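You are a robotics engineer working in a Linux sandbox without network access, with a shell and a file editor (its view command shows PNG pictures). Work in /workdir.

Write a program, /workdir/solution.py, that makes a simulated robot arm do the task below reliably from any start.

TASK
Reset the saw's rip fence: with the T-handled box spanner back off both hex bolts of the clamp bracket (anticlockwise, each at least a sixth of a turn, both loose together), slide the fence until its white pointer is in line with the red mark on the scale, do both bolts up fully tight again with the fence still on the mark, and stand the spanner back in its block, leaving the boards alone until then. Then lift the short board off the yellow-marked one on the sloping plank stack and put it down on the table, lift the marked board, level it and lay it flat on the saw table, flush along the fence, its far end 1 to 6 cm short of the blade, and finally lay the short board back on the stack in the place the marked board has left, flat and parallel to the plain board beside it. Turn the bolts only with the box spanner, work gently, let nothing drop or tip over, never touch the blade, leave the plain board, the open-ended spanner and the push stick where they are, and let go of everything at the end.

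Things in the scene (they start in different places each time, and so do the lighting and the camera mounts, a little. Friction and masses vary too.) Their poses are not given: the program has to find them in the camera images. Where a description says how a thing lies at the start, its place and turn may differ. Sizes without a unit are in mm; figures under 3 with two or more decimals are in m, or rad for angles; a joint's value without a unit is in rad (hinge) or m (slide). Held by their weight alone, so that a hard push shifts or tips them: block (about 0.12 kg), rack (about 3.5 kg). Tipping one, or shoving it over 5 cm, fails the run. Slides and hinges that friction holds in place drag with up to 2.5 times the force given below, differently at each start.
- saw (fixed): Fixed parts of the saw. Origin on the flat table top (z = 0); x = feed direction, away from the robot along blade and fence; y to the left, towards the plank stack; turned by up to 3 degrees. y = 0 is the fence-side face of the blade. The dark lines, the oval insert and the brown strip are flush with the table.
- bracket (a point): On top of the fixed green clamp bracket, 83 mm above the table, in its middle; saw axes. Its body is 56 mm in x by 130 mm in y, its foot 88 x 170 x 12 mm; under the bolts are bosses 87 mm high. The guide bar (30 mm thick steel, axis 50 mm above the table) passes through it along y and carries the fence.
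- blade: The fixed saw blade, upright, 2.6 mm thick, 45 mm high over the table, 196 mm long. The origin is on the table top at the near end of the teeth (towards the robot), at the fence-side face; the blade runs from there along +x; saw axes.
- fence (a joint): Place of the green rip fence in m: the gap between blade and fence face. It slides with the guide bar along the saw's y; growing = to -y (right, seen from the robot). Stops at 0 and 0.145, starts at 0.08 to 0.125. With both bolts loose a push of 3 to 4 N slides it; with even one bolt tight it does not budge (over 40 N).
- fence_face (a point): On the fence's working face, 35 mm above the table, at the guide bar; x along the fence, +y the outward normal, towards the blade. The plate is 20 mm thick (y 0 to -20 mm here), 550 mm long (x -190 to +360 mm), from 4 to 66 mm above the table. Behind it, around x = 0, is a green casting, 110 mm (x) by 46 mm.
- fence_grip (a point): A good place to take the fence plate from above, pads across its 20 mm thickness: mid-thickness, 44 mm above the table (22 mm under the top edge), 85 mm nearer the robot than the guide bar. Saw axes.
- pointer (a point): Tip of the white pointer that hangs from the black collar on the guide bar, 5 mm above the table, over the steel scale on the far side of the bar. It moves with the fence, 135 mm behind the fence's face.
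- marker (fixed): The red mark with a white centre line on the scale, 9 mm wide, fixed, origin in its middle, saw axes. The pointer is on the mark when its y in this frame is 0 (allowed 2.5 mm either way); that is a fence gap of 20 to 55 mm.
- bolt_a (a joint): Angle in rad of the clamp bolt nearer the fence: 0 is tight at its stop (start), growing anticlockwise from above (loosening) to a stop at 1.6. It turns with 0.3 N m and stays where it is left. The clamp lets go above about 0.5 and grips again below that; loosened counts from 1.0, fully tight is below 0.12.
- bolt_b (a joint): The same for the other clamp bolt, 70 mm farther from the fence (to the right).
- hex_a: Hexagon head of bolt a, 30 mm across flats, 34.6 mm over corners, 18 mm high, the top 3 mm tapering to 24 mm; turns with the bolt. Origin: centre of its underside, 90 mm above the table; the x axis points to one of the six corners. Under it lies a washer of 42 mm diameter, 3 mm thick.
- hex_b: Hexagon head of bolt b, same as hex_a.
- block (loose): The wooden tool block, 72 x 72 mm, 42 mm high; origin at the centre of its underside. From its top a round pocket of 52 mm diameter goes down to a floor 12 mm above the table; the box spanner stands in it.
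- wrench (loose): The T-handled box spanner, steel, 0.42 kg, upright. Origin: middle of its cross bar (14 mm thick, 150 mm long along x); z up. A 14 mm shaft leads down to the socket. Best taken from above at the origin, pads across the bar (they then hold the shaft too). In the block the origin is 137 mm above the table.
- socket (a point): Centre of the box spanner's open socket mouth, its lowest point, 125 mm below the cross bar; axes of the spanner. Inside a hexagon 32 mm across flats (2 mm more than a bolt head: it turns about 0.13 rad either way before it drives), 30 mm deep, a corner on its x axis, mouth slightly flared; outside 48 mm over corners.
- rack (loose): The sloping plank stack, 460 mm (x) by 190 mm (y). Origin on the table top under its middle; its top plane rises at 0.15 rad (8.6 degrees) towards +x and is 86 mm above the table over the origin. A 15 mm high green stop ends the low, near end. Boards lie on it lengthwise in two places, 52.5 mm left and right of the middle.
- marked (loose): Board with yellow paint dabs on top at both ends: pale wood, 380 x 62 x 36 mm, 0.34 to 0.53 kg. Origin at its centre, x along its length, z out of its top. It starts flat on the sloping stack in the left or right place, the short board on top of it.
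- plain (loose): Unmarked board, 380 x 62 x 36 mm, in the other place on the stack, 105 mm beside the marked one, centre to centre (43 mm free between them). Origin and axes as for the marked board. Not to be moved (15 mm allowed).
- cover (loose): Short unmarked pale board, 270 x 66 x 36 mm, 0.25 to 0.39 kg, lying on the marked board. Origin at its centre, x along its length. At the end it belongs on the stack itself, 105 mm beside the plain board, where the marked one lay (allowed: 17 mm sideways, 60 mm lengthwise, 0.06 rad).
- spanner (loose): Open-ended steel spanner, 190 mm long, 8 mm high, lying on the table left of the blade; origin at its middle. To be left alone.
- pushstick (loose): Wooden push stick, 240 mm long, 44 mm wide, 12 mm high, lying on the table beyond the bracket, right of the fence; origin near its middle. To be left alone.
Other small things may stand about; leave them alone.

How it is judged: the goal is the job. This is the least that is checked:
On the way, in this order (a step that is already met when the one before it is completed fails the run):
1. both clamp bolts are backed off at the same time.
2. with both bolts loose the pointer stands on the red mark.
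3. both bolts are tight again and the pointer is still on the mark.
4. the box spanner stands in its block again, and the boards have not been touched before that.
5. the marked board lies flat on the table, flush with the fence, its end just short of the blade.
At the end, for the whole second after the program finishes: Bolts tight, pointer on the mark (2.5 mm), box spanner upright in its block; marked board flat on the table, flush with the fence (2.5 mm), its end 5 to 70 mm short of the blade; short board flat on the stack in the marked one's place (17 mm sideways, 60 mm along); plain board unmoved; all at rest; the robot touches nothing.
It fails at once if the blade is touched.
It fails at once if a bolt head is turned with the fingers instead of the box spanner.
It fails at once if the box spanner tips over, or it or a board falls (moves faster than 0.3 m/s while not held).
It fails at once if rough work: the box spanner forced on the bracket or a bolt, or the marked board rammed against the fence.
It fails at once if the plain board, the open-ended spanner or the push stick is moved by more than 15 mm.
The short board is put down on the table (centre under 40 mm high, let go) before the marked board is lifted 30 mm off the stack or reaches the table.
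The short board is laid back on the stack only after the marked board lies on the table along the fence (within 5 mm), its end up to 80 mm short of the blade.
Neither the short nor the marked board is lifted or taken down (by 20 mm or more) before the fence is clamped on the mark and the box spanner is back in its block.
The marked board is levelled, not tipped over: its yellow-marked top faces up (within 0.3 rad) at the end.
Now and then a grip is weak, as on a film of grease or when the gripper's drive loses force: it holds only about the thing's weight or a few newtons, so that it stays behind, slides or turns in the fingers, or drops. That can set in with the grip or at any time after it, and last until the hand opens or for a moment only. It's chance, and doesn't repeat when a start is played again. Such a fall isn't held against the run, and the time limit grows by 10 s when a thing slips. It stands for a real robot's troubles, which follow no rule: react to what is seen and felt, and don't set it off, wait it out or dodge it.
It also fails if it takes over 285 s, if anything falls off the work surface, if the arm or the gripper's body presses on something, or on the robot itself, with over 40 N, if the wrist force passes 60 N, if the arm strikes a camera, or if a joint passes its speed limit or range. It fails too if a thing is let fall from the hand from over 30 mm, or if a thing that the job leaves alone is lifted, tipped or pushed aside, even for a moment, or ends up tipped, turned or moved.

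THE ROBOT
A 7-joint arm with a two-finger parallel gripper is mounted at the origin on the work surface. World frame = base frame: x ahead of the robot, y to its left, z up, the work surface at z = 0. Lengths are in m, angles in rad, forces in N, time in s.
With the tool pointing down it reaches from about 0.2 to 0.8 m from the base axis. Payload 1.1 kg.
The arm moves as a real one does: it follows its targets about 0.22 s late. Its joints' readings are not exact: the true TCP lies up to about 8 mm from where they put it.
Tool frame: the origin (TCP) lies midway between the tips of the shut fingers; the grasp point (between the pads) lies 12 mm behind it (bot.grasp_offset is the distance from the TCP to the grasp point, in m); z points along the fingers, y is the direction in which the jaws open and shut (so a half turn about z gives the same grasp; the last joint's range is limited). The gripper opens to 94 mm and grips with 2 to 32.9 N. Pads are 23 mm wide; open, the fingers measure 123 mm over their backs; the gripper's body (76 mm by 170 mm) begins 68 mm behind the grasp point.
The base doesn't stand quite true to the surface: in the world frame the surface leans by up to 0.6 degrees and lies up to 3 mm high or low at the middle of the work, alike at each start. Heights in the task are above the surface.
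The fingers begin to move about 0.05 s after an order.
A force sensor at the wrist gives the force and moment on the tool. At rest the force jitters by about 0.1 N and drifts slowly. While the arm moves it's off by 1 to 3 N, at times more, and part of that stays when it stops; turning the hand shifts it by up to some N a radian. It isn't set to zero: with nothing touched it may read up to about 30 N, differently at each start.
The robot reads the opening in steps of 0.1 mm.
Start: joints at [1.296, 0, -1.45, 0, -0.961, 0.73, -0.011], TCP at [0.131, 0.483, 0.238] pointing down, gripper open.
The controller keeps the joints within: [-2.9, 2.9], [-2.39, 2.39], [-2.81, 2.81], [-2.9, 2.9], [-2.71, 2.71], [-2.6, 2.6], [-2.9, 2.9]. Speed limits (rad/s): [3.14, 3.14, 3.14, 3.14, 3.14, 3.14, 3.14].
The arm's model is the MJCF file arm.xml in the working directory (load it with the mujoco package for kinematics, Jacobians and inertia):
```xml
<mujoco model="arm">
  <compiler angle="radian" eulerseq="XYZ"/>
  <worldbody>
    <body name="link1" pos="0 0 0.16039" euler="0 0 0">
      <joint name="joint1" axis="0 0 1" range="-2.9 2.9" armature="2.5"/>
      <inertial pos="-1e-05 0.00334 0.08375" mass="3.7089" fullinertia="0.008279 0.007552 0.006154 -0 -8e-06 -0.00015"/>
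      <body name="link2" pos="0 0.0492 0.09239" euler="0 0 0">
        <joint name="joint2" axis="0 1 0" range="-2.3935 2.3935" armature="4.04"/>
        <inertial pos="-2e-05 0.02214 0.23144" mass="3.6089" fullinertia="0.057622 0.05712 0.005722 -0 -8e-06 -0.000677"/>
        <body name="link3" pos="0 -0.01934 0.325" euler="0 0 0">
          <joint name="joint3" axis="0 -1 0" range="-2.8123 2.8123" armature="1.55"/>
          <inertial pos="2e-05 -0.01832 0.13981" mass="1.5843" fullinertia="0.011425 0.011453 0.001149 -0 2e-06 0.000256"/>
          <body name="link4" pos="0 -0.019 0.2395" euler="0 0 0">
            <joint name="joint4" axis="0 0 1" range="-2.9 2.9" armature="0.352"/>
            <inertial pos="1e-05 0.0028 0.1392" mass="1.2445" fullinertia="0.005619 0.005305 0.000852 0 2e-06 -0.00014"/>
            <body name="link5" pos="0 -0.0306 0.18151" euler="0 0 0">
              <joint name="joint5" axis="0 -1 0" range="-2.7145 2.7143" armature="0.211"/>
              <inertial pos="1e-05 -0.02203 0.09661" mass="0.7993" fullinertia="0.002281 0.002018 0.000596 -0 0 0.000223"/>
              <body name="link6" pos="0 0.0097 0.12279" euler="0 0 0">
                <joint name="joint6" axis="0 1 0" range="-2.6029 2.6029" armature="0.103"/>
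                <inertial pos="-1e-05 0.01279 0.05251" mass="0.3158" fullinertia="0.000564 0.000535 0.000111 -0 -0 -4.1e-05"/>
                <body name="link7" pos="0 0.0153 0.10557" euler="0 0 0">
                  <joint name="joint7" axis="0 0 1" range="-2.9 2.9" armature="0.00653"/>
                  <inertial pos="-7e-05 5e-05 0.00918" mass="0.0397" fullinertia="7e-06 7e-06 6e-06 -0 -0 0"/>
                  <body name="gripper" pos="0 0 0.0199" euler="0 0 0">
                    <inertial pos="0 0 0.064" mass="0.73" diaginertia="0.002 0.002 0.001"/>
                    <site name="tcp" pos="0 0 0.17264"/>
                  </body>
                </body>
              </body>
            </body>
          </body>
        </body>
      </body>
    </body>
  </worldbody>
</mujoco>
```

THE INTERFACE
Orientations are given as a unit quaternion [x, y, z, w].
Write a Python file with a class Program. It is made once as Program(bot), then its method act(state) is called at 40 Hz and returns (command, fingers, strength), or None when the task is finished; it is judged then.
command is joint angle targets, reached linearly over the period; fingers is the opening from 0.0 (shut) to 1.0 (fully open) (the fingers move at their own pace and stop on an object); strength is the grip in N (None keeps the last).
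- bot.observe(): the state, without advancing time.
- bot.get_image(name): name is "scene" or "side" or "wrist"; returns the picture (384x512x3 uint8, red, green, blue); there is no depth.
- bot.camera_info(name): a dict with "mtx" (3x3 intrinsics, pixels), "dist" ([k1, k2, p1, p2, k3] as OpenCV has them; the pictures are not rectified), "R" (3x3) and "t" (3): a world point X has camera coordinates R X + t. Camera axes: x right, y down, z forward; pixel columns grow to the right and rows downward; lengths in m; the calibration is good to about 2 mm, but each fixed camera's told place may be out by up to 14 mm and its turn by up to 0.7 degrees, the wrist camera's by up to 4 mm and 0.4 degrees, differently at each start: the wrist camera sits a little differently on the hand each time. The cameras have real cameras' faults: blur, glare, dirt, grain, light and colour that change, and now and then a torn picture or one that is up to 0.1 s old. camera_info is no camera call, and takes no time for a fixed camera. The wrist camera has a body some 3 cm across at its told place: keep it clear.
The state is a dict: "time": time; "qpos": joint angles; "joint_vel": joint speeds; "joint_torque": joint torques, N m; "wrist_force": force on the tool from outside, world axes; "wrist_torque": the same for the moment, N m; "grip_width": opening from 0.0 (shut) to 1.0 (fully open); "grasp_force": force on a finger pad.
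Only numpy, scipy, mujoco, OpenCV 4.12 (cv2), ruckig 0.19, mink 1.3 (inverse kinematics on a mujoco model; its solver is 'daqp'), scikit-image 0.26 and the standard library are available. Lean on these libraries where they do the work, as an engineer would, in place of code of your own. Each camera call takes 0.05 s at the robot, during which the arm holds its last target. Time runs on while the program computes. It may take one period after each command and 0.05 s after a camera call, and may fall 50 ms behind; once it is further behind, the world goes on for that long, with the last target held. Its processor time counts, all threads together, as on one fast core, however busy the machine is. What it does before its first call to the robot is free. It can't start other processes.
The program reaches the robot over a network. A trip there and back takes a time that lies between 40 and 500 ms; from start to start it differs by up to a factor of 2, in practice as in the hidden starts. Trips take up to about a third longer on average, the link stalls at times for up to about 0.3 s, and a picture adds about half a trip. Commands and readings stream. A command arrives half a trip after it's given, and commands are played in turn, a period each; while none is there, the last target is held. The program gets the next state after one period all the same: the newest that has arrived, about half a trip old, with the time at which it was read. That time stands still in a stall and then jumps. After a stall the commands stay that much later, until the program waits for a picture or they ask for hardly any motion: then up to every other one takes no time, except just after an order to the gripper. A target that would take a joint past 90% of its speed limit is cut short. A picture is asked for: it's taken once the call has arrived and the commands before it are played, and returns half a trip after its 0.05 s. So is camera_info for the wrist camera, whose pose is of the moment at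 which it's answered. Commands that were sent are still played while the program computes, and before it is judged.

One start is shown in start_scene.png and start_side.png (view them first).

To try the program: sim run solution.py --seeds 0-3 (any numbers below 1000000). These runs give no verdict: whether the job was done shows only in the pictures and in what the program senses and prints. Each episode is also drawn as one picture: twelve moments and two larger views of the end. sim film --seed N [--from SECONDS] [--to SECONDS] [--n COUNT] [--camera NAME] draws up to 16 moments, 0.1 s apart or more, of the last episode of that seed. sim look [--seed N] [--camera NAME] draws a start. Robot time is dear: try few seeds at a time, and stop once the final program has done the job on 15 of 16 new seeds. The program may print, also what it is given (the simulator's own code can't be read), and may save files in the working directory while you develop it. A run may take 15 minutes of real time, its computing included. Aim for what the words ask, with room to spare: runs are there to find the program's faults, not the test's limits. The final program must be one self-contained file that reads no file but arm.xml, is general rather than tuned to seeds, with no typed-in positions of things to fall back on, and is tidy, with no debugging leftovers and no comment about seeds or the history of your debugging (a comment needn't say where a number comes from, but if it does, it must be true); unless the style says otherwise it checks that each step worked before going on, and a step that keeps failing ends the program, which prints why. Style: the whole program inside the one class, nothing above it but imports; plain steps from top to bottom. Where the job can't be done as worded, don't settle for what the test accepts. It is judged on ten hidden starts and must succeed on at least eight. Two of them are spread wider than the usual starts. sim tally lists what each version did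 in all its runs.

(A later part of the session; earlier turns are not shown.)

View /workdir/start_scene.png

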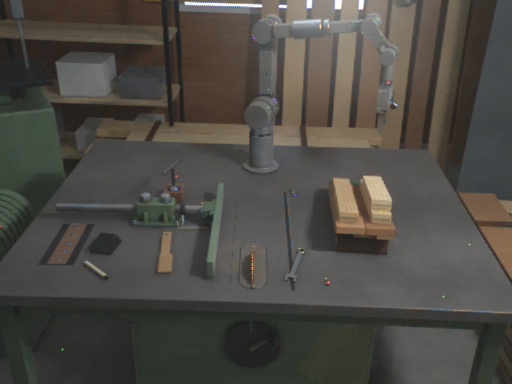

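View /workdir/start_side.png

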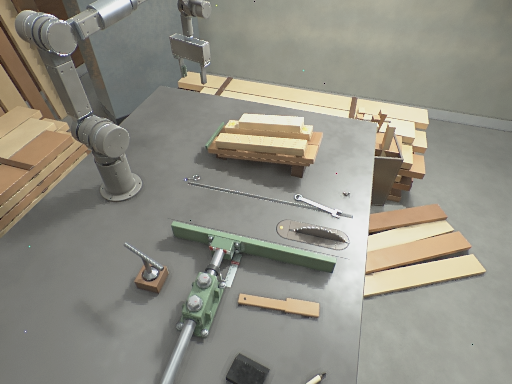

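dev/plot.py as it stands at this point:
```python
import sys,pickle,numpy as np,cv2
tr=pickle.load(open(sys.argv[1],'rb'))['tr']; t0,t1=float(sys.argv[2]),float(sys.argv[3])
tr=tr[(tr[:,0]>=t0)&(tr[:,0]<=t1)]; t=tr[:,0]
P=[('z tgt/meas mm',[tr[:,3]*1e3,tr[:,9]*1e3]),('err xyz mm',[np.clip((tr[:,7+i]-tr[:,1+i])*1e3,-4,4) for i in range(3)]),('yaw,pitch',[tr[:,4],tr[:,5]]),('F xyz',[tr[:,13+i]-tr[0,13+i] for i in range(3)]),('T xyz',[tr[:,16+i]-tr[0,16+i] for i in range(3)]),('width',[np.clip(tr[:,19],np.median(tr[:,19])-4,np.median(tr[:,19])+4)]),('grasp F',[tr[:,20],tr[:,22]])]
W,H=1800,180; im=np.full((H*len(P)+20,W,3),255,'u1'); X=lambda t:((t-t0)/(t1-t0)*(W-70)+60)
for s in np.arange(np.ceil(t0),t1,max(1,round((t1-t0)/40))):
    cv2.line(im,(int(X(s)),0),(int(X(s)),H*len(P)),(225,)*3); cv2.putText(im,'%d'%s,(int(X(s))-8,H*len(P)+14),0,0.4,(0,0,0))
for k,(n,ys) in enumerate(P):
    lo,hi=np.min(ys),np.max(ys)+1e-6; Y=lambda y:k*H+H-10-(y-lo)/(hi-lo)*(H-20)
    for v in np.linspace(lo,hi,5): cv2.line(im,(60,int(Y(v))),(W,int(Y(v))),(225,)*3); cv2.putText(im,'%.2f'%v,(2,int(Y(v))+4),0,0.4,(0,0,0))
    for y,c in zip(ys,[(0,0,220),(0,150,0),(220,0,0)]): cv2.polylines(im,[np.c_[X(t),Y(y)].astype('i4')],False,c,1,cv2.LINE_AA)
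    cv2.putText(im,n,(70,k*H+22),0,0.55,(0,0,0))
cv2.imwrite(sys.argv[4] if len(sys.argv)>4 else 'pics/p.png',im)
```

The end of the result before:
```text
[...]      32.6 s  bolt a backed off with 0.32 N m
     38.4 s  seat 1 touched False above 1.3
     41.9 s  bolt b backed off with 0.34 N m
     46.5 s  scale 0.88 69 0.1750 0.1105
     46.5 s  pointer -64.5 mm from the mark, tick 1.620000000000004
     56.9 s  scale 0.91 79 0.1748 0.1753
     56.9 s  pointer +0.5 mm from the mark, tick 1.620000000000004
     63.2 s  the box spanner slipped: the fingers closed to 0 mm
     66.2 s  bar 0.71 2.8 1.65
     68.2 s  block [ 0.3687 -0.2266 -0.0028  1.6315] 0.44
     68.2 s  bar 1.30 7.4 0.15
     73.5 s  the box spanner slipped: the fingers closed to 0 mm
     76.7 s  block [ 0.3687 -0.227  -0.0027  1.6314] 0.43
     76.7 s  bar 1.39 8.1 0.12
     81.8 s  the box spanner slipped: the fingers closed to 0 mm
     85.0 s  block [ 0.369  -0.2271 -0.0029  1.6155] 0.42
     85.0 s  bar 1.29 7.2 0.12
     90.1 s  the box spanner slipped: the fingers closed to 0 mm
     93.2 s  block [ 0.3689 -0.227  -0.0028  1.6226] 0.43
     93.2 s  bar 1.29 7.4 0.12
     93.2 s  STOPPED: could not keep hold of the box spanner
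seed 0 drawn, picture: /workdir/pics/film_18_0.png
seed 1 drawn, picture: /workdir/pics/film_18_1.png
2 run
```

View /workdir/pics/film_18_0.png

```bash
cd /workdir; python dev/plot.py log/c_1079.pkl 20 66; python dev/plot.py log/c_5394.pkl 20 90 pics/p2.png;  python dev/plot.py log/c_5394.pkl 100 160 pics/p3.png; sim film --seed 1 --from 41 --to 47 --n 12 --camera side
```

View /workdir/pics/p.png

View /workdir/pics/film_18_1.png

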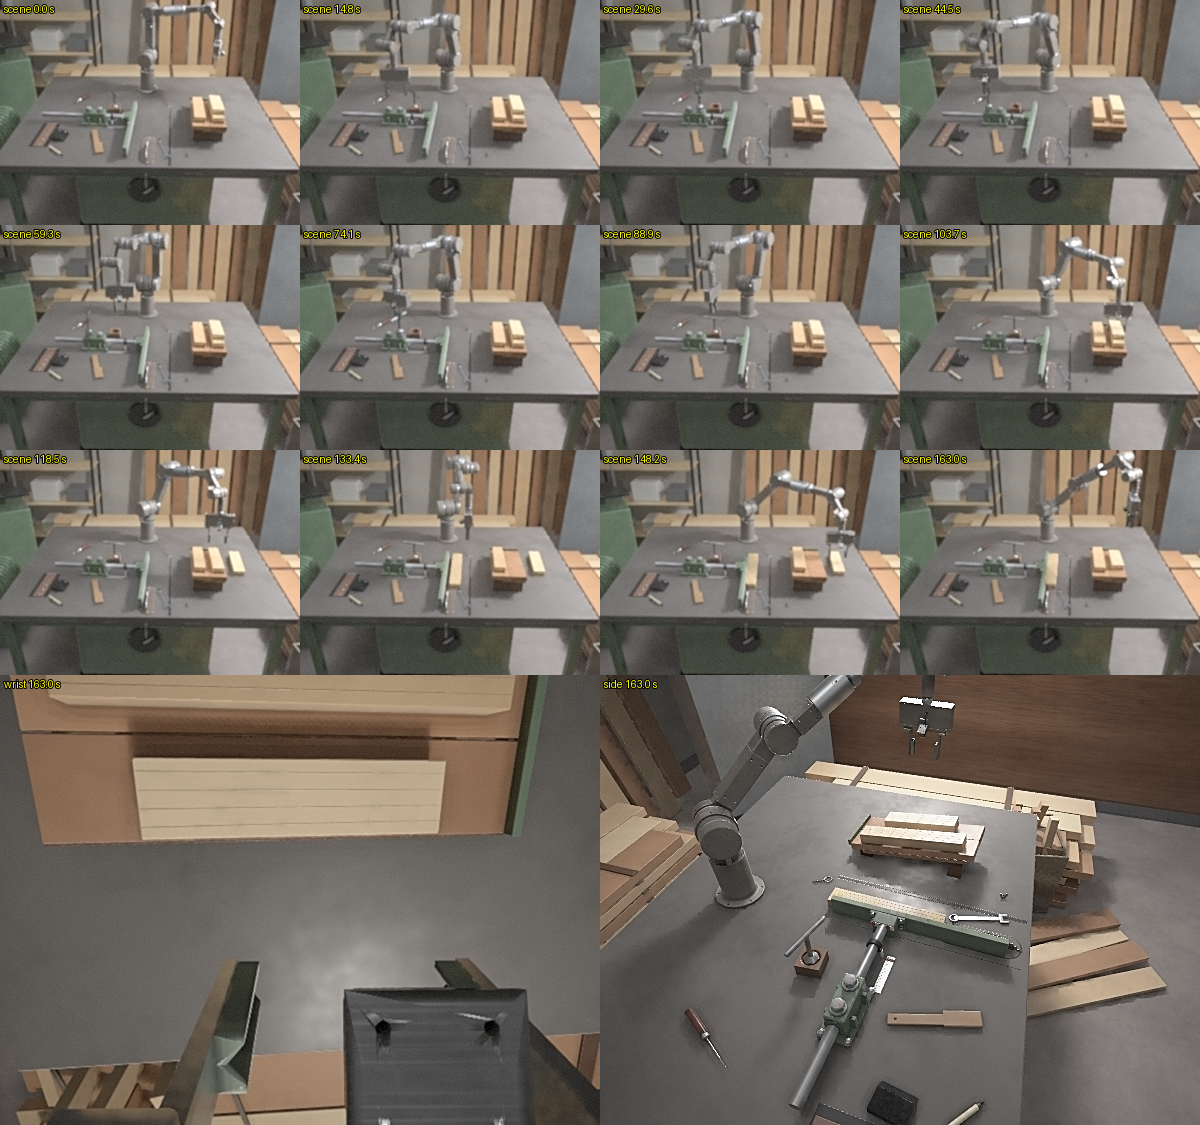

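```text
picture: /workdir/pics/part_0_1.png
```

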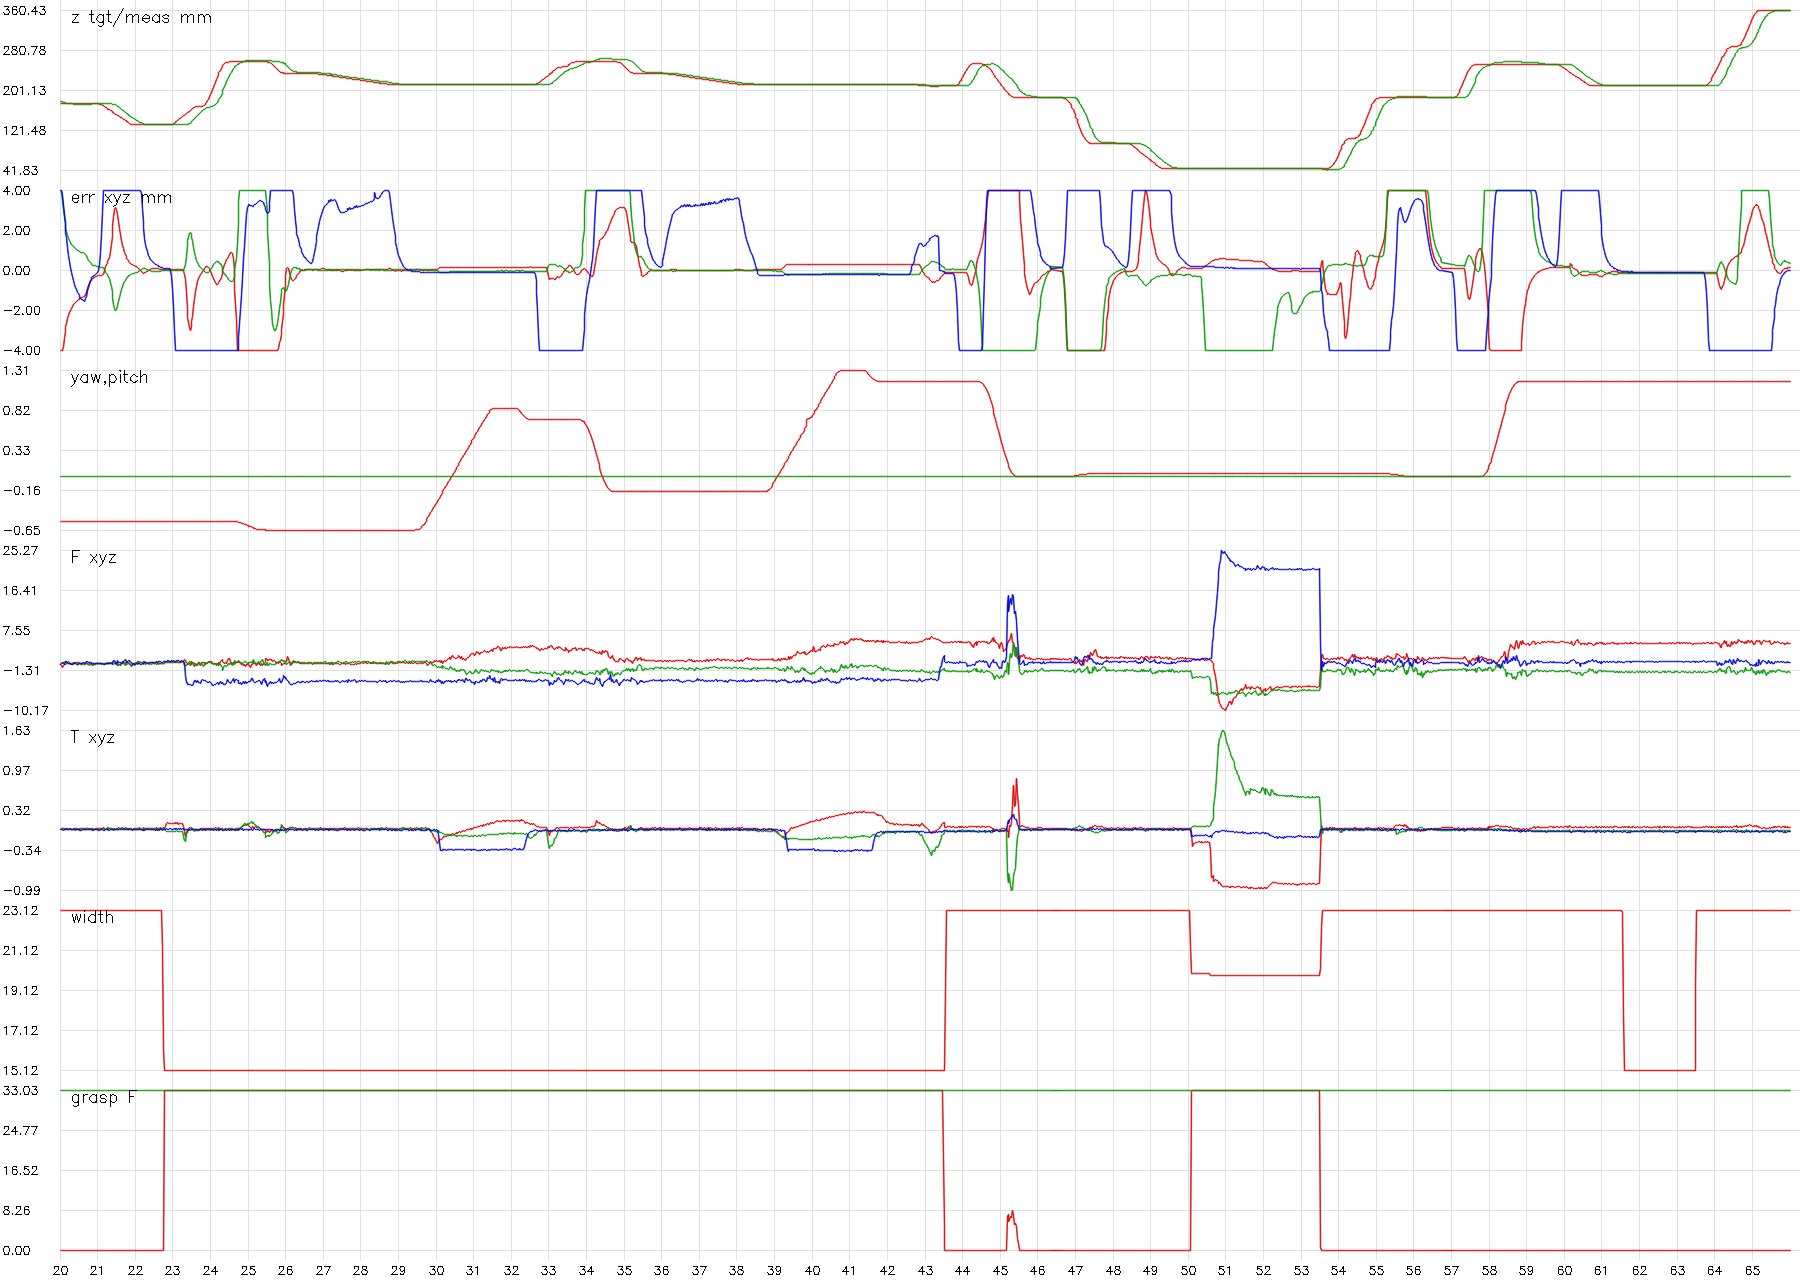

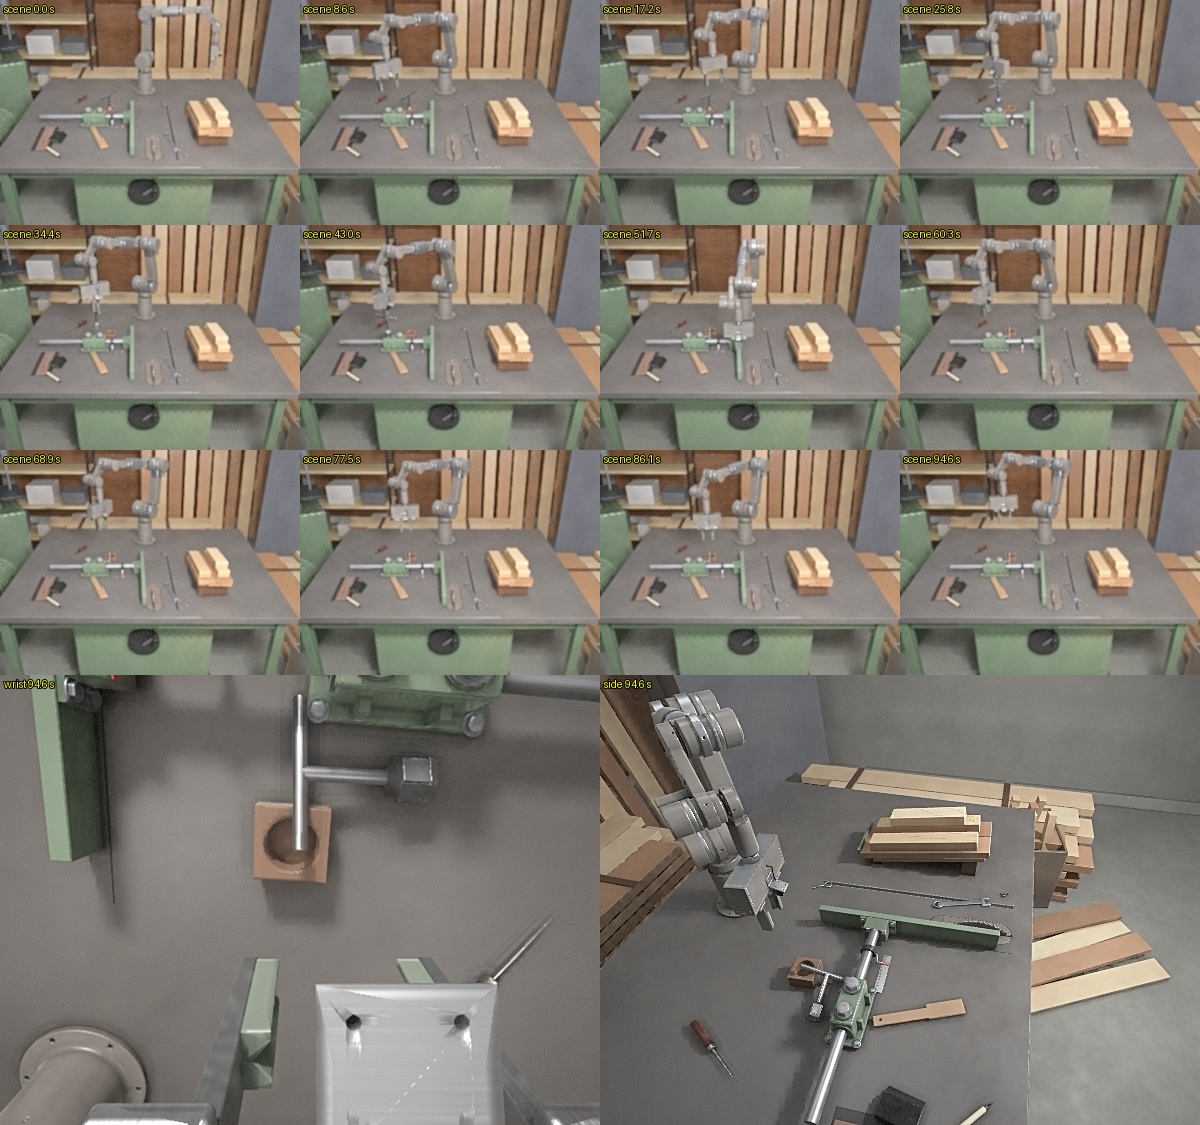

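View /workdir/pics/p2.png

View /workdir/pics/p3.png

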